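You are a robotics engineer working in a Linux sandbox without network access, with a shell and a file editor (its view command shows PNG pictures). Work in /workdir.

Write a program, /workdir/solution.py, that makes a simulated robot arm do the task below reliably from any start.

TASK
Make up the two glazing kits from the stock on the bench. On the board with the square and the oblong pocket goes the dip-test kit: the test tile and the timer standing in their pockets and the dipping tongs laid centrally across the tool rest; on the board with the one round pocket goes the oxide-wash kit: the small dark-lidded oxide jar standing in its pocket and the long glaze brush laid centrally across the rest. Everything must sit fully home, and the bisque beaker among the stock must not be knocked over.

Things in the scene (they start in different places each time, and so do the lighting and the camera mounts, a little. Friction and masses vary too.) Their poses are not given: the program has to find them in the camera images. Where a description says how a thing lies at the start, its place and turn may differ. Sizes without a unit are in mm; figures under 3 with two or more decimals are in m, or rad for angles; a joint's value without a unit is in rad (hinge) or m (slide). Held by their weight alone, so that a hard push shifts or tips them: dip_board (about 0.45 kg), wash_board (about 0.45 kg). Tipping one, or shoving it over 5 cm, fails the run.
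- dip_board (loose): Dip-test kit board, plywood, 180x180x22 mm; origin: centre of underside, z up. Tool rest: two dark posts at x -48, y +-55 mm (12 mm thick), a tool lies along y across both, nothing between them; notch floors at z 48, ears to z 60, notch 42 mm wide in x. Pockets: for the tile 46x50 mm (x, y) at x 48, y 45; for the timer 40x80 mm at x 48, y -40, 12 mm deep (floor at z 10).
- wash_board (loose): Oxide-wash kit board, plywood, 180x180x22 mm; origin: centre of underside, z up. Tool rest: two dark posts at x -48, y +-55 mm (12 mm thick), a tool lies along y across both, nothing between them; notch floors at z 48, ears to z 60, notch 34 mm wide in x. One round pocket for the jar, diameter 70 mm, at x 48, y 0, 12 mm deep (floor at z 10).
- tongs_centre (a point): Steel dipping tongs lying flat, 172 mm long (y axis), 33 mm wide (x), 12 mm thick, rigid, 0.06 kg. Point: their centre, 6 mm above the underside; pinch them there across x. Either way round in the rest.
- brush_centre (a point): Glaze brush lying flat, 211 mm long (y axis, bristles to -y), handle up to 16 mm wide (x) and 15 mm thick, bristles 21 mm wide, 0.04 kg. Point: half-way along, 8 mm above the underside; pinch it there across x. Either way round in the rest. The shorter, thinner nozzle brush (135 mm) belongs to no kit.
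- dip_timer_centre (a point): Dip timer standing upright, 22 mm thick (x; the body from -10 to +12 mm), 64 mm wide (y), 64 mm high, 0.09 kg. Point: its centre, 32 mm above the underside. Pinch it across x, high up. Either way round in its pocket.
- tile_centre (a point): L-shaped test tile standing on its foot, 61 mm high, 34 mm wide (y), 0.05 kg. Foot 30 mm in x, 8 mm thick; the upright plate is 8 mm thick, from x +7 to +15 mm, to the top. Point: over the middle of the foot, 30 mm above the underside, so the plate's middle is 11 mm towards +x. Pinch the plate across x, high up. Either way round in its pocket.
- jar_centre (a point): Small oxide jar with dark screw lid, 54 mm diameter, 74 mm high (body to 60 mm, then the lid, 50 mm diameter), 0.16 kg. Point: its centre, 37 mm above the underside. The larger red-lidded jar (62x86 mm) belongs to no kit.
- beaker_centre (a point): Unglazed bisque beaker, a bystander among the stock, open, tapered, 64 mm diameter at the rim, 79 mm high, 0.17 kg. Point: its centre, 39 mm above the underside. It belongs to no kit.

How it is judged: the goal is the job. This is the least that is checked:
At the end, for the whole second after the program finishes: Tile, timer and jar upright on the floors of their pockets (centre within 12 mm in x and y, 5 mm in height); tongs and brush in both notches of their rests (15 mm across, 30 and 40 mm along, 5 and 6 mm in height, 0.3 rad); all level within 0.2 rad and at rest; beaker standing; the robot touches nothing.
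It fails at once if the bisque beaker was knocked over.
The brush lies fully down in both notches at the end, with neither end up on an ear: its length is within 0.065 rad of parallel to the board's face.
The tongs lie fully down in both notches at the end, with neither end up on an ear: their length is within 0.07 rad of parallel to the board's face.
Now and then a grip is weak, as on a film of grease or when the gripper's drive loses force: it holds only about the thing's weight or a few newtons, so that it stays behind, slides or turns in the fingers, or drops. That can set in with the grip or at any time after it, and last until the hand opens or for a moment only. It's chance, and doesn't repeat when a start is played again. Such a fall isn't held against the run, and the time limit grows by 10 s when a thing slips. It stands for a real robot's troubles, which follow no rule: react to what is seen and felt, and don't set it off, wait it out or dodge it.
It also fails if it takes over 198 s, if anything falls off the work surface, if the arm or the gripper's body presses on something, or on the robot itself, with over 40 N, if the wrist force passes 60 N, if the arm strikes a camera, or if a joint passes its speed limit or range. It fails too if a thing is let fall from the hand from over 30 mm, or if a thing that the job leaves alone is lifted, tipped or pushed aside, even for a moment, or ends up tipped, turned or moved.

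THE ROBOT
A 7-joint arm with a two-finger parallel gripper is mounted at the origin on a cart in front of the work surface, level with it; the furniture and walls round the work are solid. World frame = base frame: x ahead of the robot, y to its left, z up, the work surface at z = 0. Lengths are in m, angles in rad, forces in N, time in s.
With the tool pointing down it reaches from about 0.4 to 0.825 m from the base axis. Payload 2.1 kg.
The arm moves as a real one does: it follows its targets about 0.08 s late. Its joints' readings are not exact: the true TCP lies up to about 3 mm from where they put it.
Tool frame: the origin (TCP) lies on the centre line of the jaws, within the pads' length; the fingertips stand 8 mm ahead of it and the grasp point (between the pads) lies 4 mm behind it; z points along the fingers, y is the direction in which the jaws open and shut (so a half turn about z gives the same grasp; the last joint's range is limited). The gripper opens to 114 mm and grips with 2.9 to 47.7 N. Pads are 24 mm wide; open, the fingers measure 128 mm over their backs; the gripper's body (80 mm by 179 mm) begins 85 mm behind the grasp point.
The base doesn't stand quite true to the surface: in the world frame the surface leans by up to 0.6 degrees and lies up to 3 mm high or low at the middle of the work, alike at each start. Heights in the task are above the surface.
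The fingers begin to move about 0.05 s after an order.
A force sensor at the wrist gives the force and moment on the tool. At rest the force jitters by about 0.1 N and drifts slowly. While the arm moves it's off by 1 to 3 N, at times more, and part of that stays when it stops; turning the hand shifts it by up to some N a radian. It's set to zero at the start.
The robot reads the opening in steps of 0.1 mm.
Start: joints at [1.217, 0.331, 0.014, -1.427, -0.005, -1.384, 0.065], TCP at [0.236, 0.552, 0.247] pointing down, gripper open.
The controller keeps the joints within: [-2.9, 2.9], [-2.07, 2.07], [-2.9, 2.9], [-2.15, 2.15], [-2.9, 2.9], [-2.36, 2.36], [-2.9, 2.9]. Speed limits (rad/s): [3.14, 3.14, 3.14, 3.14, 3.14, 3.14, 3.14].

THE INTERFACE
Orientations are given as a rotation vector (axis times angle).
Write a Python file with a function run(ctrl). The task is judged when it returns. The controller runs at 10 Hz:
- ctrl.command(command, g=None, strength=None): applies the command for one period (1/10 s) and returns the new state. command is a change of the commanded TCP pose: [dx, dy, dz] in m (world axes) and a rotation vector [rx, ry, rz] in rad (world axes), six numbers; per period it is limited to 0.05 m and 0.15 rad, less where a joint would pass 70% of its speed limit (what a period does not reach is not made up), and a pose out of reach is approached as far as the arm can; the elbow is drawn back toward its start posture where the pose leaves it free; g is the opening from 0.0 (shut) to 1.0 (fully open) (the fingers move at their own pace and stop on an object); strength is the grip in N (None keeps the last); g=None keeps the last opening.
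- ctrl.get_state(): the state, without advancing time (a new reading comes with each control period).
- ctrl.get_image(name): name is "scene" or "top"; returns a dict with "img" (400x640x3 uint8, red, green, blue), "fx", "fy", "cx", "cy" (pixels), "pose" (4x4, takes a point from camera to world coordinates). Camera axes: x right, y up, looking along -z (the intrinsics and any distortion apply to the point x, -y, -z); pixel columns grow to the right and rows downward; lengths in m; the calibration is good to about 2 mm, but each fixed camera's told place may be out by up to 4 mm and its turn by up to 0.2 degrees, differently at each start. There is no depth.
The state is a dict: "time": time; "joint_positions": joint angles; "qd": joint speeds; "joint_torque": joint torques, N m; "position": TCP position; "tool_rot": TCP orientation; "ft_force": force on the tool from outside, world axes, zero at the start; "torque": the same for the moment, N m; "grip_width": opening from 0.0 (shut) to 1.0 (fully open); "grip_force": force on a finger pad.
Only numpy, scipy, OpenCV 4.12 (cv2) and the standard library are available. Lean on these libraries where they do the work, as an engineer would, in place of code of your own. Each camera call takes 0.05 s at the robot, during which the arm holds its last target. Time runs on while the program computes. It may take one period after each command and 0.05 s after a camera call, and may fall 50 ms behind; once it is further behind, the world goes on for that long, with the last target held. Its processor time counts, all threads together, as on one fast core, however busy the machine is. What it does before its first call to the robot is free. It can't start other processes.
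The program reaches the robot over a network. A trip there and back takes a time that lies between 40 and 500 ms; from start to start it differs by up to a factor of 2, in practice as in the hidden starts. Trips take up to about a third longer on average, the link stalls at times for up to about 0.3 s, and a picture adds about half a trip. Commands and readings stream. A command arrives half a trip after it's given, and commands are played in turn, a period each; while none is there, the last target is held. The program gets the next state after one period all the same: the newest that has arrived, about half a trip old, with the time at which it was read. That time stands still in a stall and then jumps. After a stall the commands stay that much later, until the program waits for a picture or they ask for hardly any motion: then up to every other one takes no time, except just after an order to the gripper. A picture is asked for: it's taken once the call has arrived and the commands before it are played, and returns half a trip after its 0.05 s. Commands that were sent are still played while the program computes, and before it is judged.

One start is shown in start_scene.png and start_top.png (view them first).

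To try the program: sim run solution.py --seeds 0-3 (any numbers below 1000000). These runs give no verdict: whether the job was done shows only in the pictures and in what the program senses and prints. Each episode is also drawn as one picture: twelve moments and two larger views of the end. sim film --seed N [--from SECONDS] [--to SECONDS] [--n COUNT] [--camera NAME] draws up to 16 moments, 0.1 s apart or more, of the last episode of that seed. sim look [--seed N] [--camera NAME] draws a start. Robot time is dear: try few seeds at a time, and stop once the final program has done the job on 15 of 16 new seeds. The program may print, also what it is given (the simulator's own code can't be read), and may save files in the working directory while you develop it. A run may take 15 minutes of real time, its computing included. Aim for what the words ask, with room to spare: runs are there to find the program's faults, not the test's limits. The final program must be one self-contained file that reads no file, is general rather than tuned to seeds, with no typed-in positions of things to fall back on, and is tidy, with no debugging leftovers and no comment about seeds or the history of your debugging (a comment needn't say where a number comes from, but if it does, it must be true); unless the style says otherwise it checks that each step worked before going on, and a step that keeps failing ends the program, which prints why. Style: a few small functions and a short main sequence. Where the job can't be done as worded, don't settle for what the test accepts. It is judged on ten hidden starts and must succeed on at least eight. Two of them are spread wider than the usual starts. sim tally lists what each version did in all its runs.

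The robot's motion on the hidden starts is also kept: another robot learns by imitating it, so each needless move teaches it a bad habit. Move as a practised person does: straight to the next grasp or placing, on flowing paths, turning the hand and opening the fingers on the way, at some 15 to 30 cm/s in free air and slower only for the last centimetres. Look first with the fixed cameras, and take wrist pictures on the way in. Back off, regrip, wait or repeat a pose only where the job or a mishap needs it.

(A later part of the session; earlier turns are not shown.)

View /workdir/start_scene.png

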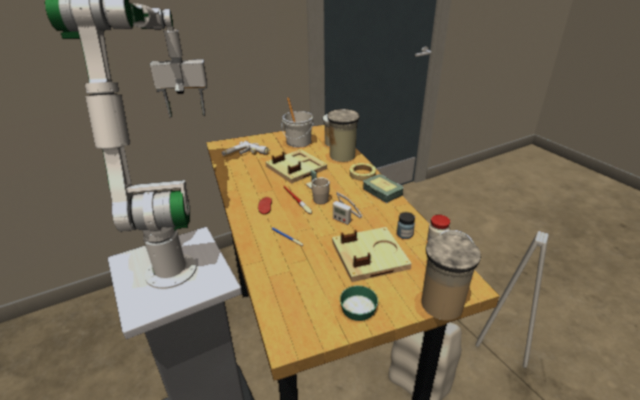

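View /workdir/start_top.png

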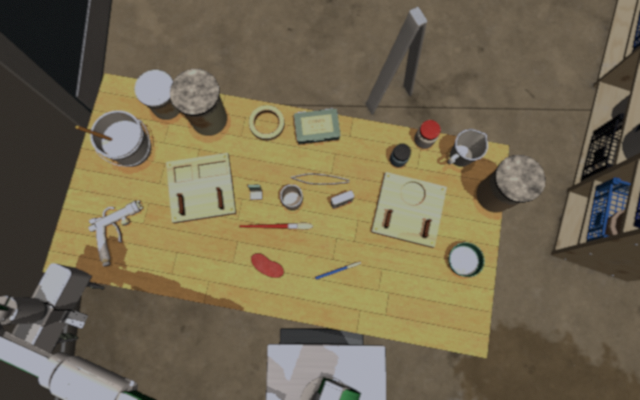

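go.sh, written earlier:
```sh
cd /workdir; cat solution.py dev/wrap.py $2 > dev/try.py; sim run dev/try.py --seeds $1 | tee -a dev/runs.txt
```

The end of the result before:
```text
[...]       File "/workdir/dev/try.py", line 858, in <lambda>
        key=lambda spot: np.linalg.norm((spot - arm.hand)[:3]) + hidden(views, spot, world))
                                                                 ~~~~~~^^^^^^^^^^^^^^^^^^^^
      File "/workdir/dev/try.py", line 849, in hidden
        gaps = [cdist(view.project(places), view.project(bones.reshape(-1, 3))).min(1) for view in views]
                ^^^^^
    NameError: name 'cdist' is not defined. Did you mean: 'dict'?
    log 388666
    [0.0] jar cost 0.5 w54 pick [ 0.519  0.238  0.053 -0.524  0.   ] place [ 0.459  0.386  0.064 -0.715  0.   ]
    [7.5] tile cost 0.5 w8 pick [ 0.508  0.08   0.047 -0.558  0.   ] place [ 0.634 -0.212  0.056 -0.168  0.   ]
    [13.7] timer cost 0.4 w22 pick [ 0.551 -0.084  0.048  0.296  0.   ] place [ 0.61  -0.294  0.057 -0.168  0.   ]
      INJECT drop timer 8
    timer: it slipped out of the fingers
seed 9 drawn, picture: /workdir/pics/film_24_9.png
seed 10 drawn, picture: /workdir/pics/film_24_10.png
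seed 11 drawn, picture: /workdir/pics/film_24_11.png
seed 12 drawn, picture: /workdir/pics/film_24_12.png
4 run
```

```bash
cd /workdir; export OMP_NUM_THREADS=1 OPENBLAS_NUM_THREADS=1; sed -i 's/^from scipy.spatial.transform/from scipy.spatial.distance import cdist\n&/' solution.py; wc solution.py
cat > dev/mock.py <<'E'
import sys,pickle,time,io,contextlib;sys.path.insert(0,'.')
import solution as S
from solution import *
D=pickle.load(open('dev/set.pkl','rb'));T=S.transfer
class C:
    def __init__(s,d):s.d=d;s.p=np.array(START);s.r=Rotation.from_rotvec([2.6186,1.732,-.007]);s.t=0;s.w=0;s.g=1;s.big=0;s.top=0;s.c=None;s.slow=0
    def get_image(s,n):return s.d[n]
    def get_state(s):return dict(time=s.t,position=s.p.copy(),tool_rot=s.r.as_rotvec(),ft_force=np.zeros(3),grip_width=s.g,grip_force=14)
    def command(s,a,g,f):
        if s.c:s.slow=max(s.slow,time.process_time()-s.c)
        s.p+=a[:3];s.r=Rotation.from_rotvec(a[3:])*s.r;s.t+=.1;s.g=g or s.w/JAWS;s.big=max(s.big,np.linalg.norm(a[:3])/.05,np.linalg.norm(a[3:])/.15)
        if g==0:s.top=max(s.top,s.p[2])
        s.c=time.process_time();return s.get_state()
def one(k):
    c=C(D[k]);h=[]
    def tr(arm,plan,*a):c.w=plan.width;T(arm,plan,*a)
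    S.transfer=tr;S.review=lambda V,W,_:h.append(hidden(V,c.p,W));o=io.StringIO()
    with contextlib.redirect_stdout(o):S.run(c)
    if o.getvalue()!='both kits are made up\n':print(k,o.getvalue())
    return c.t,c.big,c.top,c.slow,sum(h),np.arctan2(c.p[1],c.p[0])
from multiprocessing import Pool
print(np.percentile(Pool(4).map(one,[k for k in range(130) if k!=76]),[0,10,50,90,100],axis=0).round(2))
E
python dev/mock.py && sh dev/go.sh 9-12 dev/drop.py | grep -v home=True
```

```text
  904  5896 45747 solution.py
[[ 2.620e+01  5.400e-01  1.200e-01  5.000e-02  0.000e+00 -7.000e-01]
 [ 2.716e+01  5.400e-01  1.200e-01  5.000e-02  0.000e+00 -6.000e-01]
 [ 2.900e+01  5.400e-01  1.500e-01  6.000e-02  0.000e+00  8.000e-01]
 [ 3.084e+01  7.300e-01  1.600e-01  7.000e-02  3.000e-02  1.000e+00]
 [ 3.410e+01  7.300e-01  1.700e-01  7.000e-02  3.300e-01  1.100e+00]]
seed 9: ran (54.74 s, 4.56 s of it while the program computed)
  peaks (forces smoothed over 0.04 s; joint_speed as a share of its limit): {'wrist_N': 4.52, 'joint_speed': 0.26}
  printed:
    log 470057
    [0.0] brush cost 0.6 w15 pick [ 0.463  0.107  0.016 -0.075  0.   ] place [0.529 0.323 0.065 0.209 0.   ]
    [8.4] tile cost 0.4 w8 pick [0.615 0.019 0.047 0.256 0.   ] place [ 0.564 -0.165  0.056  0.133  0.   ]
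    [14.0] timer cost 0.2 w22 pick [ 0.565 -0.057  0.048  0.212  0.   ] place [ 0.566 -0.251  0.057  0.133  0.   ]
      INJECT drop timer 6
    timer: it slipped out of the fingers
       [20.3] timer home=False off [ 30.4 190.9  -9.5] rot [0.   0.   0.11] fit 0.08
    [22.3] timer cost 0.5 w22 pick [ 0.57  -0.057  0.048  0.242  0.   ] place [ 0.566 -0.251  0.057  0.133  0.   ]
    [28.3] jar cost 0.3 w54 pick [ 0.665 -0.112  0.053  0.     0.   ] place [0.623 0.343 0.064 0.209 0.   ]
    [34.1] tongs cost 0.5 w33 pick [0.665 0.036 0.015 0.006 0.   ] place [ 0.464 -0.224  0.063  0.133  0.   ]
      INJECT drop tongs 6
    tongs: it slipped out of the fingers
       [41.2] tongs home=False off [237.3 229.6 -48.1] rot [ 0.   -0.    2.99] fit 0.14
    [43.0] tongs cost 0.6 w33 pick [ 0.669  0.035  0.015 -0.019 -0.   ] place [ 0.464 -0.224  0.063  0.133  0.   ]
    both kits are made up
seed 10: ran (56.26 s, 4.95 s of it while the program computed)
  peaks (forces smoothed over 0.04 s; joint_speed as a share of its limit): {'wrist_N': 7.72, 'joint_speed': 0.5}
  printed:
    log 454746
    [0.0] jar cost 0.8 w54 pick [ 0.509 -0.097  0.053 -0.524  0.   ] place [ 0.578 -0.235  0.062 -0.357  0.   ]
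      INJECT drop jar 7
    jar: it slipped out of the fingers
       [10.9] jar home=False off [-34.6 130.5  -9.6] rot [ 0.   -0.   -0.17] fit 0.08
    [12.4] jar cost 0.4 w54 pick [ 0.523 -0.112  0.053 -0.262  0.   ] place [ 0.578 -0.235  0.062 -0.095  0.   ]
    [17.7] brush cost 0.6 w15 pick [ 0.496 -0.018  0.015 -0.71   0.   ] place [ 0.484 -0.251  0.063  0.167  0.   ]
    [23.3] tongs cost 0.7 w33 pick [0.631 0.128 0.015 0.318 0.   ] place [ 0.56   0.393  0.064 -0.174  0.   ]
    [29.6] timer cost 1.1 w64 pick [ 0.469  0.068  0.048 -1.549  0.   ] place [ 0.647  0.337  0.059 -1.745  0.   ]
      INJECT drop timer 7
    timer: it slipped out of the fingers
       [36.1] timer home=False off [-112.6 -279.2  -10.7] rot [ 0.    0.   -3.07] fit 0.11
    [38.3] timer cost 0.8 w64 pick [ 0.487  0.082  0.048 -1.672  0.   ] place [ 0.647  0.337  0.059 -1.745  0.   ]
    [43.7] tile cost 1.3 w34 pick [ 0.677 -0.145  0.047 -1.937  0.   ] place [ 0.673  0.419  0.058 -1.745  0.   ]
    both kits are made up
seed 11: ran (78.48 s, 10.25 s of it while the program computed)
  peaks (forces smoothed over 0.04 s; joint_speed as a share of its limit): {'wrist_N': 7.17, 'joint_speed': 0.49}
  printed:
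    log 558594
    [0.0] brush cost 0.6 w15 pick [ 0.444  0.129  0.016 -0.019  0.   ] place [ 0.424 -0.207  0.063 -0.18   0.   ]
      INJECT drop brush 16
    brush: it slipped out of the fingers
       [10.6] brush home=False off [-52.4 184.5 -48.2] rot [-0.   -0.    0.63] fit 0.08
    [12.8] jar cost 0.4 w54 pick [ 0.46  -0.032  0.053 -0.262  0.   ] place [ 0.518 -0.224  0.062 -0.442  0.   ]
    [17.9] tile cost 0.5 w8 pick [ 0.513  0.064  0.047 -0.491  0.   ] place [ 0.665  0.273  0.058 -0.238  0.   ]
      INJECT drop tile 10
    tile: it slipped out of the fingers
       [24.4] brush home=False off [-52.2 185.1 -48.2] rot [-0.    0.    0.63] fit 0.06
       [24.4] tile home=False off [ -31.3 -207.2  -23.3] rot [1.55 0.32 0.32] fit 0.07
    [27.2] brush cost 0.6 w15 pick [ 0.405 -0.015  0.016  0.449 -0.   ] place [ 0.424 -0.207  0.064 -0.18   0.   ]
    [32.5] timer cost 0.8 w22 pick [ 0.642 -0.18   0.048  0.783  0.   ] place [ 0.635  0.193  0.059 -0.238  0.   ]
    timer: it touched down early
       [40.4] tile home=False off [ -31.4 -207.   -23.3] rot [1.55 0.32 0.32] fit 0.07
       [40.4] timer home=False off [ -9.6 -12.3   4. ] rot [-0.26  0.06 -0.02] fit 0.12
    [43.5] timer cost 0.6 w22 pick [ 0.624  0.186  0.062 -0.268 -0.26 ] place [ 0.635  0.193  0.059 -0.238 -0.   ]
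    [48.4] tongs cost 0.7 w33 pick [ 0.651 -0.021  0.015  0.087  0.   ] place [ 0.55   0.255  0.064 -0.238  0.   ]
    [54.1] tile cost 1.7 w8 pick [ 0.588  0.071  0.028 -2.976 -0.524] place [ 0.471  0.006  0.047 -3.142  1.047]
       [65.3] tile home=False off [-114.9 -313.3  -10.6] rot [-0.    0.    0.19] fit 0.09
    [67.7] tile cost 0.5 w8 pick [ 0.465  0.003  0.047 -3.228  0.   ] place [ 0.661  0.271  0.058 -3.419  0.   ]
    both kits are made up
seed 12: ran (69.44 s, 6.69 s of it while the program computed)
  peaks (forces smoothed over 0.04 s; joint_speed as a share of its limit): {'wrist_N': 3.54, 'joint_speed': 0.52}
  printed:
    log 564391
    [0.0] jar cost 0.5 w54 pick [ 0.519  0.238  0.053 -0.524  0.   ] place [ 0.459  0.386  0.064 -0.715  0.   ]
    [7.4] tile cost 0.5 w8 pick [ 0.508  0.08   0.047 -0.558  0.   ] place [ 0.634 -0.212  0.056 -0.168  0.   ]
    [13.6] timer cost 0.4 w22 pick [ 0.551 -0.084  0.048  0.296  0.   ] place [ 0.61  -0.294  0.057 -0.168  0.   ]
      INJECT drop timer 10
    timer: it slipped out of the fingers
       [21.5] timer home=False off [-106.1  198.5  -30.6] rot [-1.14 -1.25 -1.14] fit 0.07
    [23.2] brush cost 0.7 w15 pick [ 0.632  0.107  0.016 -0.162  0.   ] place [ 0.365  0.404  0.065 -0.191  0.   ]
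    [29.8] tongs cost 0.5 w33 pick [ 0.566  0.123  0.015 -0.043  0.   ] place [ 0.521 -0.239  0.063 -0.168  0.   ]
      INJECT drop tongs 8
    tongs: it slipped out of the fingers
       [37.4] timer home=False off [-106.   198.5  -30.6] rot [-1.14 -1.25 -1.14] fit 0.07
       [37.4] tongs home=False off [-11.8 351.2 -48. ] rot [ 0.   -0.   -3.06] fit 0.17
    [40.3] tongs cost 0.6 w33 pick [ 0.568  0.109  0.015 -0.088 -0.   ] place [ 0.521 -0.239  0.063 -0.168  0.   ]
    [46.9] timer cost 1.6 w64 pick [ 0.539 -0.069  0.02  -0.075 -0.785] place [ 0.54  -0.086  0.048 -0.     0.785]
       [56.5] timer home=False off [-103.5  201.5   -9.6] rot [ 0.   0.  -1.4] fit 0.08
    [58.5] timer cost 1.1 w22 pick [ 0.541 -0.079  0.048 -1.568  0.   ] place [ 0.61  -0.294  0.057 -0.168  0.   ]
    both kits are made up
seed 9 drawn, picture: /workdir/pics/film_28_9.png
seed 10 drawn, picture: /workdir/pics/film_28_10.png
seed 11 drawn, picture: /workdir/pics/film_28_11.png
seed 12 drawn, picture: /workdir/pics/film_28_12.png
4 run
```

```bash
cd /workdir; python dev/tr.py 558594 34.2 39.2; grep -A48 'log 558594' dev/runs.txt | grep True; tail -n 130 dev/runs.txt | grep -B5 'both kits'; python - <<'E'
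import pickle,numpy as np
W=pickle.load(open('logs/558594.pkl','rb'))['ev'][0][3]
for n,p in W.items():print(n,(p[:3,3]*1e3).round(1))
E
sim film --seed 11 --from 34 --to 39.5 --n 9 --camera scene
```

View /workdir/pics/film_28_11.png

```text
34.29 [ 642.2 -179.8   55.2] [ 645.7 -179.4   85.9] 50 50.0 0.0 [ 1.2 -0.   0.2] [-2.5 -7.8  0.3]
34.39 [ 642.2 -179.8   49.3] [ 644.1 -179.9   69.2] 50 50.0 0.0 [0.7 0.5 0.2] [-0.5  2.8 -1.1]
34.49 [ 642.2 -179.8   47.7] [ 641.5 -179.9   56.9] 50 50.0 0.0 [-0.4  0.2  0.1] [-0.7  7.7  0.5]
34.59 [ 642.2 -179.8   47.6] [ 641.8 -180.2   50. ] 50 50.0 0.0 [ 0.1  0.1 -0.4] [-0.2  2.6 -0.5]
34.69 [ 642.2 -179.8   47.6] [ 642.1 -180.3   47.8] 0.0 50.0 0.0 [ 0.2  0.5 -0.4] [-1.8  1.4 -2.2]
34.79 [ 642.2 -179.8   47.6] [ 642.4 -180.4   47.5] 0.0 49.8 0.0 [ 0.6  0.4 -0.2] [-0.9  3.  -0.5]
34.89 [ 642.2 -179.8   47.6] [ 642.4 -180.4   47.2] 0.0 40.6 0.0 [0.5 0.3 0. ] [-0.6  3.  -1. ]
34.99 [ 642.2 -179.8   47.6] [ 642.5 -180.2   47. ] 0.0 27.6 0.1 [0.7 0.6 0. ] [ 6.3 -0.7 -0.7]
35.09 [ 642.2 -179.8   47.6] [ 642.7 -180.2   47. ] 0.0 22.0 14.0 [0.6 0.6 1. ] [ 2.8 -0.6 -0.3]
35.19 [ 642.2 -179.8   50.9] [ 642.7 -180.2   47. ] 0.0 22.0 14.0 [0.5 0.6 1.5] [4.6 1.9 0.3]
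35.29 [ 642.2 -179.8   58.9] [ 642.8 -180.2   46.9] 0.0 22.0 14.0 [0.5 0.8 2.7] [ 5.8  2.3 -2.5]
35.39 [ 642.2 -179.8   71.8] [ 642.7 -180.1   47.2] 0.0 22.0 14.0 [ 0.6  0.3 -1.7] [-0.9  2.2 -0.9]
35.49 [ 642.2 -179.6   88.8] [ 638.9 -179.4   53. ] 0.0 22.0 14.0 [ 0.3  0.2 -1.6] [-0.3  2.4 -0.9]
35.59 [ 642.1 -174.3  103.3] [ 639.5 -179.7   66.6] 0.0 22.0 14.0 [ 0.3  0.7 -2.1] [-0.3  1.  -1.9]
35.69 [ 641.8 -161.8  113. ] [ 642.4 -180.3   84.8] 0.0 22.0 14.0 [ 0.5  0.6 -0.6] [-0.9  3.3 -1.3]
35.79 [ 641.5 -142.1  117.9] [ 641.7 -179.5  100.9] 0.0 22.0 14.0 [-0.1 -1.3 -0.2] [-12.6   4.2  -0.7]
35.89 [ 641.  -116.1  118.5] [ 641.  -170.1  111.8] 0.0 22.0 14.0 [ 0.7  0.2 -0. ] [-5.3  3.2 -2. ]
35.99 [640.4 -89.1 118.5] [ 642.2 -148.5  118.9] 0.0 22.0 14.0 [ 0.8 -0.2 -0.5] [5.5 0.2 0.8]
36.09 [639.9 -62.1 118.5] [ 644.5 -122.4  120.5] 0.0 22.0 14.0 [ 0.3 -2.2 -0.2] [-1.1 -3.3  0.9]
36.19 [639.4 -35.1 118.5] [643.1 -94.5 120.4] 0.0 22.0 14.0 [-0.6 -0.5 -0.3] [ 0.7  3.9 -0.6]
36.29 [638.9  -8.1 118.5] [641.1 -66.3 120.3] 0.0 22.0 14.0 [ 0.3  0.9 -1.1] [ 1.3  6.9 -0.9]
36.39 [638.3  18.9 118.5] [641.1 -38.2 120.3] 0.0 22.0 14.0 [ 0.9  0.2 -1.5] [-1.2  0.1  1.4]
36.49 [637.8  45.9 118.5] [640.5 -10.6 120.3] 0.0 22.0 14.0 [-0.3 -0.2  0.5] [-0.7  2.5  0.2]
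36.59 [637.3  72.9 118.5] [639.9  16.2 120.4] 0.0 22.0 14.0 [ 0.  -0.  -0.2] [0.5 1.3 0.4]
36.69 [636.8  99.8 118.5] [638.7  43.2 120.6] 0.0 22.0 14.0 [ 0.2 -1.5 -0.8] [-0.2 -0.3  1.5]
36.79 [636.2 126.8 118.5] [636.8  69.9 121.2] 0.0 22.0 14.0 [ 0.1 -1.4 -0.8] [-0.6  7.4 -0.6]
36.89 [635.7 153.2 118.1] [636.4  96.8 121.5] 0.0 22.0 14.0 [-0.6 -1.  -1.5] [0.5 1.6 1. ]
36.99 [635.3 173.6 113.7] [635.8 123.8 121.6] 0.0 22.0 14.0 [-1.3 -1.2 -2. ] [-0.2  2.5 -0.6]
37.09 [635.1 186.8 104.5] [635.3 150.3 121.1] 0.0 22.0 14.0 [ 0.3 -0.6 -0.5] [ 2.9  1.1 -0.1]
37.19 [635.  192.8  91.9] [636.  172.6 117.2] 0.0 22.0 14.0 [0.4 0.1 0.8] [ 3.6  1.7 -0. ]
37.29 [635.  193.1  79.2] [636.1 186.6 108.9] 0.0 22.0 14.0 [-0.7  1.  -0. ] [5.1 3.  1.5]
37.39 [635.  193.1  70. ] [637.5 192.7  98.6] 0.0 22.0 14.0 [-0.1 -0.1  0.1] [3.8 1.8 1.2]
37.49 [635.  193.1  64.6] [638.  193.4  84.6] 0.0 22.0 14.0 [ 0.  -0.4 -1.2] [ 0.3 -0.3  0.1]
37.59 [635.  193.1  61.6] [635.  192.9  73. ] 0.0 22.0 14.0 [ 0.  -0.1 -1. ] [-0.2  2.1 -0.9]
37.69 [635.  193.1  59.5] [635.3 193.9  67.9] 0.0 22.0 14.0 [-1.3  1.3  5.9] [ 9.1 34.9 -5.4]
37.79 [635.  193.1  58.6] [636.4 196.   65.2] 0.0 22.0 14.0 [-0.4  2.2  7. ] [35.1 19.  -3.5]
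37.89 [635.  193.1  59.5] [636.7 197.   63.3] 0.0 22.0 14.0 [-0.6  2.2  6.7] [30.6 17.7 -3.7]
37.99 [635.  193.1  61.6] [637.  196.6  62.2] 0.0 22.0 14.0 [-0.8  1.7  6.2] [26.1 16.2 -3.1]
38.09 [635.  193.1  64.6] [637.  196.6  62. ] 0.0 22.0 14.0 [-0.7  2.1  6.9] [26.8 16.1 -3.4]
38.19 [635.  193.1  70. ] [637.  196.7  61.8] 0.0 22.0 14.0 [-0.8  2.   6. ] [27.5 17.3 -3.3]
38.29 [635.  193.1  70. ] [636.4 195.5  62.3] 36 22.0 14.0 [ 0.8  0.8 -0. ] [11.7 -7.4  1.2]
38.39 [635.  193.1  70. ] [632.9 191.5  64.9] 36 22.2 0.1 [0.1 0.2 0.6] [ 1.6  1.9 -0.5]
38.49 [635.  193.1  70. ] [633.7 190.1  66.7] 36 31.3 0.0 [-0.2 -0.1 -0.3] [-0.2  0.8  0.7]
38.59 [635.  193.1  73.3] [635.7 190.2  67.5] 36 35.5 0.0 [ 0.4 -0.3  0.1] [-0.4 -3.4  2.8]
38.69 [635.  193.1  81.4] [635.3 190.8  68.3] 36 35.9 0.0 [ 0.  -0.5 -0.3] [ 1.4  0.6 -0.9]
38.79 [635.  193.1  94.2] [635.1 191.8  71.8] 36 36.0 0.0 [ 0.1  0.3 -0.3] [ 1.  -1.1 -0.8]
38.89 [632.6 193.4 110.5] [634.9 192.7  79.7] 36 36.0 0.0 [ 0.3 -0.2 -0.3] [2.6 0.8 1.1]
38.99 [623.4 194.4 125.1] [634.9 193.7  92.5] 36 36.0 0.0 [ 0.6 -1.  -0.3] [ 1.6 -3.9  1.2]
39.09 [607.5 196.1 137.1] [633.  193.7 108.5] 36 36.0 0.0 [ 1.4 -0.7  0.8] [ 2.4 -6.9 -0.5]
39.19 [584.7 198.5 146.5] [627.1 192.4 125.3] 36 36.0 0.0 [0.5 0.4 0.8] [-1.9  1.4  1.3]
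       [24.4] jar home=True off [-4.1  1.  -2.1] rot [-0.03 -0.    0.  ] fit 0.06
       [40.4] brush home=True off [-4.2 -3.6 -2.7] rot [-0.05  0.    0.03] fit 0.04
       [40.4] jar home=True off [-4.3  1.  -1.8] rot [-0.03  0.    0.  ] fit 0.06
       [65.3] brush home=True off [-4.2 -3.6 -2.6] rot [-0.05  0.    0.03] fit 0.04
       [65.3] jar home=True off [-4.2  1.1 -1.8] rot [-0.03 -0.    0.  ] fit 0.06
       [65.3] timer home=True off [-2.6  4.2 -1. ] rot [-0.03  0.09  0.04] fit 0.13
       [65.3] tongs home=True off [ 0.3 -4.  -1.7] rot [0.01 0.03 0.07] fit 0.17
       [76.0] brush home=True off [-4.2 -3.6 -2.7] rot [-0.05  0.    0.03] fit 0.04
       [76.0] jar home=True off [-4.2  1.  -1.8] rot [-0.03  0.    0.  ] fit 0.06
       [76.0] tile home=True off [-5.2 -1.6 -2. ] rot [ 0.03 -0.02 -0.02] fit 0.17
       [76.0] timer home=True off [-2.9  4.1 -1.4] rot [-0.03  0.1   0.04] fit 0.14
       [76.0] tongs home=True off [ 0.3 -4.1 -1.6] rot [0.01 0.03 0.06] fit 0.16
       [21.5] jar home=True off [ 0.2 -1.2  4.8] rot [ 0.08 -0.02 -0.  ] fit 0.03
       [21.5] tile home=True off [ 0.7  0.1 -0.1] rot [ 0.01 -0.01  0.01] fit 0.07
       [52.2] brush home=True off [ 2.7 -2.1 -0.9] rot [-0.03 -0.   -0.02] fit 0.07
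       [52.2] tile home=True off [ 2.9  0.8 -2.4] rot [-0.02  0.06 -0.06] fit 0.08
       [52.2] timer home=True off [ 1.6  0.8 -2.8] rot [ 0.01  0.07 -0.01] fit 0.10
       [52.2] jar home=True off [-0.1 -1.6  2.2] rot [0.04 0.03 0.  ] fit 0.07
       [52.2] tongs home=True off [ 3.6  0.3 -1.6] rot [-0.07 -0.    3.14] fit 0.22
    both kits are made up
--
       [53.8] jar home=True off [ 2.3  1.8 -1.7] rot [ 0.05 -0.08 -0.  ] fit 0.07
       [53.8] brush home=True off [ 3.3 -2.3 -2.8] rot [-0.02 -0.   -0.01] fit 0.06
       [53.8] tongs home=True off [0.2 0.1 0.1] rot [-0.    0.07 -0.01] fit 0.14
       [53.8] timer home=True off [ 2.5  3.4 -3.4] rot [ 0.05  0.05 -3.14] fit 0.15
       [53.8] tile home=True off [0.5 1.1 0. ] rot [ 0.03 -0.03 -0.02] fit 0.10
    both kits are made up
--
       [76.0] brush home=True off [-4.2 -3.6 -2.7] rot [-0.05  0.    0.03] fit 0.04
       [76.0] jar home=True off [-4.2  1.  -1.8] rot [-0.03  0.    0.  ] fit 0.06
       [76.0] tile home=True off [-5.2 -1.6 -2. ] rot [ 0.03 -0.02 -0.02] fit 0.17
       [76.0] timer home=True off [-2.9  4.1 -1.4] rot [-0.03  0.1   0.04] fit 0.14
       [76.0] tongs home=True off [ 0.3 -4.1 -1.6] rot [0.01 0.03 0.06] fit 0.16
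    both kits are made up
--
       [66.8] jar home=True off [ 0.9 -0.5  2. ] rot [ 0.07 -0.02 -0.  ] fit 0.42
       [66.8] tile home=True off [ 0.7  0.4 -0.9] rot [-0.   -0.03 -0.03] fit 0.06
       [66.8] timer home=True off [ 0.2  3.5 -1.6] rot [ 0.04 -0.02  0.  ] fit 0.06
       [66.8] brush home=True off [ 1.2  0.1 -3.9] rot [-0.03 -0.   -0.01] fit 0.05
       [66.8] tongs home=True off [-0.1  0.5  0.4] rot [-0.   -0.01 -3.14] fit 0.20
    both kits are made up
dip_board [596.8 243.6   4.5]
wash_board [ 470.9 -215.4    3.3]
tub [792.9 359.    5. ]
other_tub [ 572.3 -482.3    2.8]
jar [460.4 -32.   40.8]
beaker [568.7 -21.1  42.9]
timer [ 641.5 -180.5   35.6]
brush [443.6 129.4  13.2]
tile [503.6  69.5  34. ]
tongs [650.9 -21.3   9. ]
picture: /workdir/pics/part_0_11.png
```

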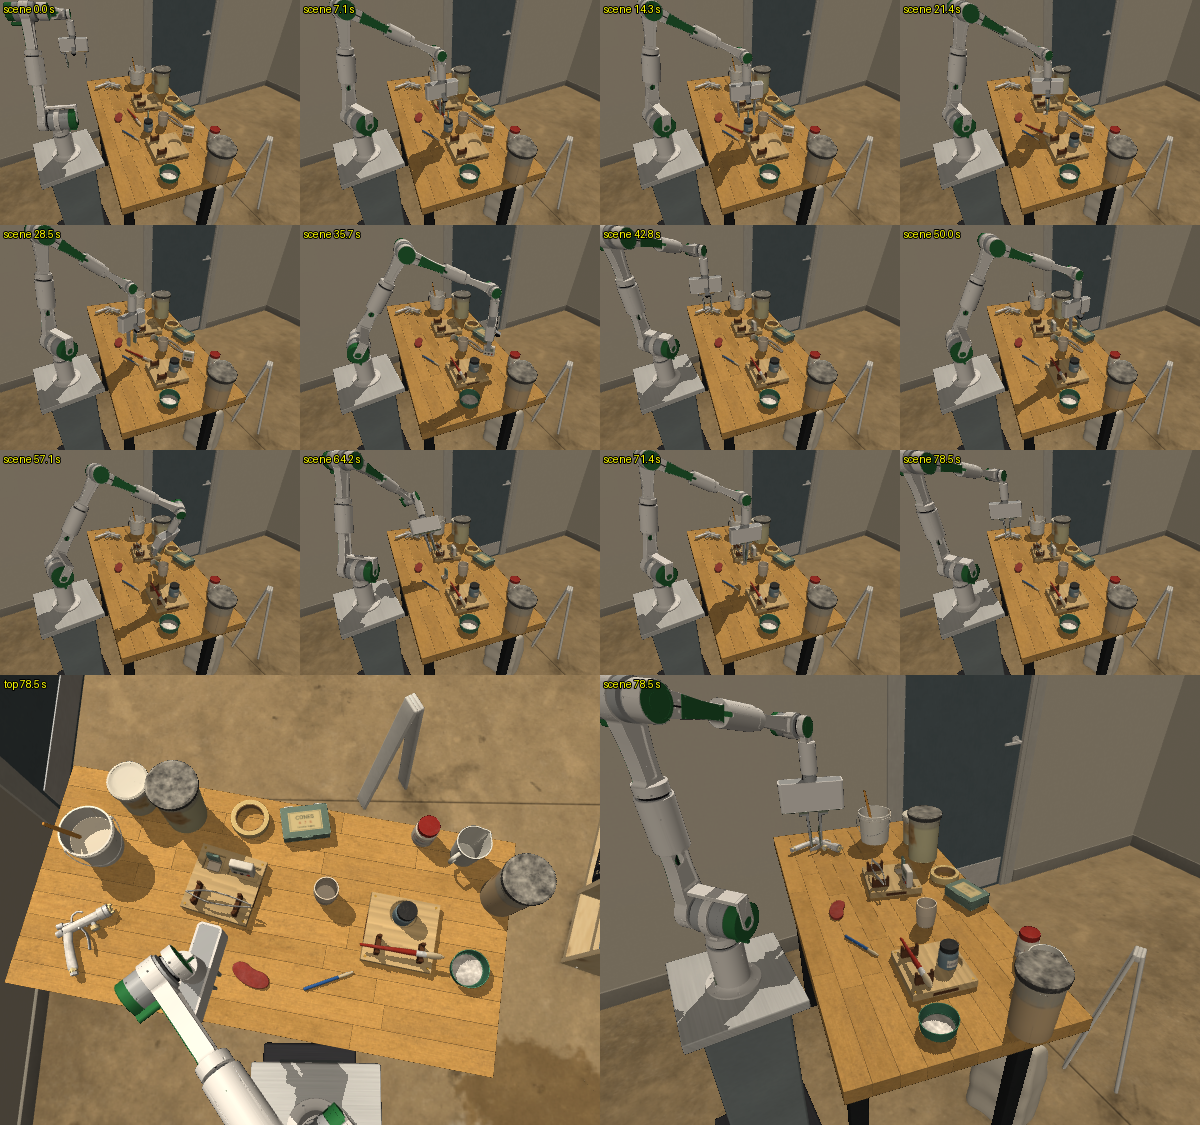

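```bash
cd /workdir; export OMP_NUM_THREADS=1 OPENBLAS_NUM_THREADS=1; PYTHONPATH=dev python - <<'E'
from ed import edit
edit(('def carry(','def hidden'),'''class Aim:
    """Learns the offset between camera and hand from where things, centred by the jaws, are seen to have landed."""

    def __init__(self, top):
        self.top, self.offset, self.landed = top, np.zeros(5), None
        self.weights, self.sums = 0.3 * np.eye(2), np.zeros(2)

    def update(self, world):
        if self.landed:
            (plan, offset), self.landed = self.landed, None
            self.top.look()
            seen = fit([self.top], plan.name, plan.target, world)
            miss, jaws = (seen - plan.target)[:2, 3], level_frames(plan.place)[0, :2, 1]
            if np.linalg.norm(miss) < 10 * MM and misfit([self.top], plan.name, seen, world) < 0.3:
                self.weights += np.outer(jaws, jaws)
                self.sums += jaws * (jaws @ (offset[:2] - miss))
                self.offset = np.r_[np.linalg.solve(self.weights, self.sums), 0, 0, 0]

    def place(self, plan, gripped_with):
        """The corrected hand pose for setting down a thing that was gripped with an older offset."""
        before, after = level_frames([plan.pick, plan.place])[:, :2, 0]
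        return plan.place + self.offset - np.r_[after * (before @ (self.offset - gripped_with)[:2]), 0, 0, 0]


def carry(arm, place, load, world):
    """Take the held points to their place and leave them supported there."""
    gap = arm.gap
    for sag in (0.01, 0.04, 0.07):  # room for the thing having slid down in the fingers
        points = np.vstack([hand_points(gap), load - sag * hand_frames(place)[0, 2, :3]])
        arm.follow(route(arm.hand, place, points, world, 14 * MM), holding=gap)
        if np.linalg.norm((arm.hand - place)[:2]) < 5 * MM:
            if arm.hand[2] > place[2] + 4 * MM:
                raise Mishap("it touched down early")
            return
    raise Failure("the held thing keeps catching on something")


def transfer(arm, plan, world, aim, again):
    """Pick a thing up and set it down as planned, keeping its pose in `world` up to date."""
    name, offset = plan.name, aim.offset
    in_hand = np.linalg.inv(hand_frames(plan.pick)[0]) @ world[name]
    fingers = np.vstack([hand_points(arm.opening), hand_points(plan.opening)])
    reach = route(arm.hand, plan.pick + offset, fingers, world, 25 * MM if again else 4 * MM)
    arm.follow(reach[:4])
    arm.opening = plan.opening
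    if not arm.follow(reach[4:]):
        raise Mishap("the hand touched something on the way in")
    try:
        arm.grip(plan.width, meanwhile=lambda: aim.update(world))
        carry(arm, aim.place(plan, offset), apply(in_hand, SHAPES[name].edges), without(world, name))
    except Mishap:
        world[name] = frame(arm.state["position"], arm.state["tool_rot"]) @ in_hand
        arm.release(arm.gap + LET_GO)
        raise
    arm.release(plan.width + LET_GO)
    world[name], aim.landed = plan.target, (plan, aim.offset)


''',
('    def grip(','        if not 0.6'),'''    def grip(self, width, meanwhile):
        """Shut the jaws on a thing of the given width, using the time they take to call `meanwhile`."""
        self.opening = 0.0
        self.step(self.hand)
        meanwhile()
        for _ in range(15):
            self.step(self.hand)
            if self.gap < 0.5 * width or (self.gap < width + 6 * MM and self.state["grip_force"] > 2):
                break
''',
'width + 14 * MM)\n                i =','width + LET_GO)\n                i =',
'PERIOD, TICKS =','LET_GO = 14 * MM  # how much the jaws open to free a thing\nPERIOD, TICKS =',
'def put_away(arm, world, tries)','def put_away(arm, aim, world, tries)','            put_away(arm, world','            put_away(arm, aim, world',
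'transfer(arm, plan, world, tries[','transfer(arm, plan, world, aim, tries[',
'world, arm, tries = survey(views), Arm(ctrl), Counter()','world, arm, aim, tries = survey(views), Arm(ctrl), Aim(views[0]), Counter()',
'''        plan = min((plan_move(name, world, arm.hand) for name in todo), key=lambda option: option.cost)
''','''        plans = [plan_move(name, world, arm.hand) for name in todo]
        plan = min(plans, key=lambda option: option.cost - 3 * (option.name in tries))
''','Move things, handiest first, until','Move things, strays first and then the handiest, until')
edit("def carry(arm, plan, *a):\n","def carry(arm, place, *a):\n    plan = Plan(*LOG['ev'][-1][2])\n","_carry(arm, plan, *a)","_carry(arm, place, *a)","integers(1, 7 +","integers(9, 10 +",f='dev/drop.py')
edit("place {plan.place.round(3)}","place {plan.place.round(3)} aim {(a[0].offset[:2]*1e3).round(1)}",f='dev/wrap.py')
E
python dev/mock.py && sh dev/go.sh 11 && sh dev/go.sh 13-16 dev/drop.py | grep -v home=True
```

```text
[[ 2.670e+01  5.400e-01  1.200e-01  4.000e-02  0.000e+00 -7.000e-01]
 [ 2.766e+01  5.400e-01  1.200e-01  5.000e-02  0.000e+00 -6.000e-01]
 [ 2.950e+01  5.400e-01  1.500e-01  6.000e-02  0.000e+00  8.000e-01]
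 [ 3.134e+01  7.300e-01  1.600e-01  7.000e-02  3.000e-02  1.000e+00]
 [ 3.460e+01  7.300e-01  1.700e-01  7.000e-02  3.300e-01  1.100e+00]]
seed 11: ran (36.1 s, 2.09 s of it while the program computed)
  peaks (forces smoothed over 0.04 s; joint_speed as a share of its limit): {'wrist_N': 20.12, 'joint_speed': 0.36}
  printed:
    log 951723
    [0.0] brush cost 0.6 w15 pick [ 0.444  0.129  0.016 -0.019  0.   ] place [ 0.424 -0.207  0.063 -0.18   0.   ] aim [0. 0.]
    [8.5] jar cost 0.3 w54 pick [ 0.46  -0.032  0.053 -0.262  0.   ] place [ 0.518 -0.224  0.062 -0.442  0.   ] aim [0. 0.]
    [13.7] tile cost 0.5 w8 pick [ 0.513  0.064  0.047 -0.491  0.   ] place [ 0.665  0.273  0.058 -0.238  0.   ] aim [ 4.1 -0.7]
    [19.3] tongs cost 0.8 w33 pick [ 0.651 -0.021  0.015  0.087  0.   ] place [ 0.55   0.255  0.064 -0.238  0.   ] aim [ 3.8 -0.2]
    [25.3] timer cost 1.0 w22 pick [ 0.642 -0.18   0.048  0.783  0.   ] place [ 0.635  0.193  0.059 -0.238  0.   ] aim [ 4.6 -0.1]
       [33.6] brush home=True off [-4.6 -0.  -3.1] rot [-0.04 -0.    0.03] fit 0.04
       [33.6] jar home=True off [ 2.   0.3 -1.6] rot [-0.04  0.   -0.  ] fit 0.06
       [33.6] tile home=True off [-1.9 -0.6 -1.2] rot [ 0.02 -0.02 -0.03] fit 0.16
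       [33.6] tongs home=True off [-0.5  0.3 -2.2] rot [0.01 0.01 0.01] fit 0.15
       [33.6] timer home=True off [-3.1 -2.8 -1.2] rot [-0.05  0.09 -0.03] fit 0.13
    both kits are made up
seed 11 drawn, picture: /workdir/pics/film_29_11.png
1 run
seed 13: ran (48.54 s, 4.49 s of it while the program computed)
  peaks (forces smoothed over 0.04 s; joint_speed as a share of its limit): {'wrist_N': 3.15, 'joint_speed': 0.31}
  printed:
    log 255860
    [0.0] tile cost 0.7 w8 pick [ 0.584  0.046  0.047 -0.287  0.   ] place [ 0.611 -0.224  0.056 -0.124  0.   ] aim [0. 0.]
    [8.9] jar cost 0.3 w54 pick [ 0.623 -0.12   0.053  0.     0.   ] place [ 0.595  0.382  0.064 -0.246  0.   ] aim [0. 0.]
      INJECT drop jar 20
    jar: it slipped out of the fingers
       [16.2] jar home=False off [ 160.2 -113.3  -21.1] rot [-0.9   1.38  0.9 ] fit 0.12
    [17.8] tongs cost 0.5 w33 pick [0.466 0.028 0.014 0.117 0.   ] place [ 0.5   -0.255  0.063 -0.124  0.   ] aim [-0.3  0. ]
      INJECT drop tongs 13
    tongs: it slipped out of the fingers
       [25.4] jar home=False off [ 160.2 -113.2  -21.1] rot [-0.9   1.38  0.9 ] fit 0.12
       [25.4] tongs home=False off [-89.6 139.9 -48.5] rot [-0.    0.   -3.13] fit 0.16
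    [28.3] tongs cost 0.6 w33 pick [ 0.428 -0.105  0.014 -0.116  0.   ] place [ 0.5   -0.255  0.063 -0.124 -0.   ] aim [-0.3  0. ]
    [34.0] brush cost 0.5 w15 pick [ 0.644  0.046  0.016 -0.02   0.   ] place [ 0.502  0.405  0.065 -0.246  0.   ] aim [-0.3  0. ]
    [40.3] timer cost 0.4 w22 pick [0.6   0.189 0.048 0.175 0.   ] place [ 0.589 -0.307  0.057 -0.124  0.   ] aim [-0.2  0. ]
    stopped: no safe way to take the jar as it lies
seed 14: ran (61.09 s, 5.62 s of it while the program computed)
  peaks (forces smoothed over 0.04 s; joint_speed as a share of its limit): {'wrist_N': 3.66, 'joint_speed': 0.38}
  printed:
    log 274464
    [0.0] jar cost 0.6 w54 pick [ 0.561  0.193  0.053 -0.524  0.   ] place [ 0.513  0.392  0.064 -0.413  0.   ] aim [0. 0.]
    [7.8] brush cost 0.4 w15 pick [ 0.668  0.157  0.016 -0.191  0.   ] place [0.417 0.381 0.065 0.11  0.   ] aim [0. 0.]
      INJECT drop brush 10
    brush: it slipped out of the fingers
       [14.3] brush home=False off [ 186.1 -193.2  -49. ] rot [-0.   -0.   -0.09] fit 0.09
    [16.0] brush cost 0.5 w15 pick [ 0.623  0.21   0.016  0.023 -0.   ] place [0.417 0.381 0.065 0.11  0.   ] aim [ 2.4 -1.1]
    [22.1] tongs cost 0.5 w33 pick [0.441 0.161 0.015 0.099 0.   ] place [ 0.466 -0.232  0.063  0.178  0.   ] aim [ 2.4 -1.1]
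      INJECT drop tongs 13
    tongs: it slipped out of the fingers
       [29.6] tongs home=False off [ 34.8 230.3 -48.3] rot [-0.   -0.   -0.03] fit 0.14
    [31.5] tongs cost 0.6 w33 pick [ 0.459  0.001  0.014  0.152 -0.   ] place [ 0.466 -0.232  0.063  0.178  0.   ] aim [ 2.  -1.5]
    [37.3] timer cost 0.3 w22 pick [ 0.436 -0.069  0.048 -0.177  0.   ] place [ 0.566 -0.255  0.057  0.178  0.   ] aim [ 2.  -1.5]
    [42.1] tile cost 0.5 w8 pick [ 0.545  0.051  0.047 -0.317  0.   ] place [ 0.563 -0.169  0.056  0.178  0.   ] aim [ 1.4 -2.2]
    tile: it slipped out of the fingers
       [48.0] tile home=False off [ 17.7 226.1  -9.3] rot [-0.  -0.  -0.5] fit 0.05
    [49.9] tile cost 0.6 w8 pick [ 0.54   0.051  0.047 -0.326 -0.   ] place [ 0.563 -0.169  0.056  0.178 -0.   ] aim [ 1.1 -2.5]
    both kits are made up
seed 15: ran (56.92 s, 5.57 s of it while the program computed)
  peaks (forces smoothed over 0.04 s; joint_speed as a share of its limit): {'wrist_N': 3.29, 'joint_speed': 0.33}
  printed:
    log 099665
    [0.0] brush cost 0.6 w15 pick [ 0.445  0.086  0.016 -0.377  0.   ] place [ 0.432 -0.205  0.063 -0.078  0.   ] aim [0. 0.]
      INJECT drop brush 11
    brush: it slipped out of the fingers
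       [10.6] brush home=False off [  5.5 197.2 -48.3] rot [ 0.    0.   -0.29] fit 0.07
    [12.8] jar cost 0.5 w54 pick [ 0.494 -0.01   0.053  0.     0.   ] place [ 0.527 -0.212  0.062 -0.078  0.   ] aim [0. 0.]
      INJECT drop jar 10
    jar: it slipped out of the fingers
       [21.2] brush home=False off [  5.5 197.2 -48.3] rot [ 0.    0.   -0.29] fit 0.07
       [21.2] jar home=False off [-14.   79.6  12. ] rot [ 0.   -0.    0.08] fit 0.08
    [24.0] brush cost 0.5 w15 pick [ 0.453 -0.009  0.015 -0.367 -0.   ] place [ 0.432 -0.205  0.063 -0.078  0.   ] aim [0. 0.]
    [29.8] jar cost 0.2 w54 pick [ 0.52  -0.132  0.074 -0.     0.   ] place [ 0.527 -0.212  0.062 -0.078 -0.   ] aim [0. 0.]
    [34.3] timer cost 0.5 w22 pick [ 0.67  -0.157  0.048  0.359  0.   ] place [ 0.479  0.31   0.059 -0.226  0.   ] aim [0. 0.]
    [40.4] tile cost 0.4 w8 pick [0.658 0.158 0.047 0.009 0.   ] place [ 0.51   0.39   0.058 -0.226  0.   ] aim [ 0.4 -0. ]
    [45.7] tongs cost 0.8 w33 pick [ 0.592 -0.02   0.014  0.311  0.   ] place [ 0.396  0.37   0.064 -0.226  0.   ] aim [0.3 0. ]
    both kits are made up
seed 16: ran (67.73 s, 5.08 s of it while the program computed)
  peaks (forces smoothed over 0.04 s; joint_speed as a share of its limit): {'wrist_N': 10.02, 'joint_speed': 0.44}
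  printed:
    log 142432
    [0.0] tile cost 0.6 w8 pick [ 0.6    0.243  0.048 -0.268  0.   ] place [ 0.488 -0.18   0.056 -0.079  0.   ] aim [0. 0.]
    [8.8] jar cost 0.3 w54 pick [0.56  0.042 0.053 0.    0.   ] place [0.603 0.398 0.064 0.181 0.   ] aim [0. 0.]
      INJECT drop jar 13
    jar: it slipped out of the fingers
       [15.8] jar home=False off [ -19.4 -203.   -21.3] rot [ 1.07  1.29 -1.07] fit 0.07
    [17.2] jar cost 2.0 w54 pick [ 0.625  0.183  0.031 -2.77  -1.047] place [ 0.62   0.2    0.053 -2.618  0.524] aim [ 0.3 -0. ]
       [28.2] jar home=False off [ -20.1 -196.7  -10.3] rot [ 0.    0.   -1.23] fit 0.06
    [29.6] jar cost 0.4 w54 pick [ 0.619  0.201  0.054 -2.618 -0.   ] place [ 0.603  0.398  0.064 -2.437  0.   ] aim [ 0.3 -0. ]
    [34.9] brush cost 0.4 w15 pick [ 0.679  0.159  0.016 -3.208 -0.   ] place [ 0.508  0.38   0.065 -2.96   0.   ] aim [ 0.3 -0. ]
    [40.7] tongs cost 0.4 w33 pick [ 0.457  0.119  0.015 -3.2   -0.   ] place [ 0.377 -0.216  0.063 -3.22  -0.   ] aim [0.9 1.8]
      INJECT drop tongs 17
    tongs: it slipped out of the fingers
       [48.9] tongs home=False off [ -7.7 152.2 -33.2] rot [-0.15  0.16 -0.15] fit 0.18
    [50.9] timer cost 0.9 w22 pick [ 0.562 -0.075  0.048 -2.401  0.   ] place [ 0.471 -0.264  0.057 -3.22  -0.   ] aim [1.6 1.8]
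    [56.7] tongs cost 23.3 w33 pick [ 0.382 -0.063  0.029 -3.38   0.164] place [ 0.377 -0.216  0.062 -3.22   0.   ] aim [1.6 1.8]
    both kits are made up
seed 13 drawn, picture: /workdir/pics/film_33_13.png
seed 14 drawn, picture: /workdir/pics/film_33_14.png
seed 15 drawn, picture: /workdir/pics/film_33_15.png
seed 16 drawn, picture: /workdir/pics/film_33_16.png
4 run
```

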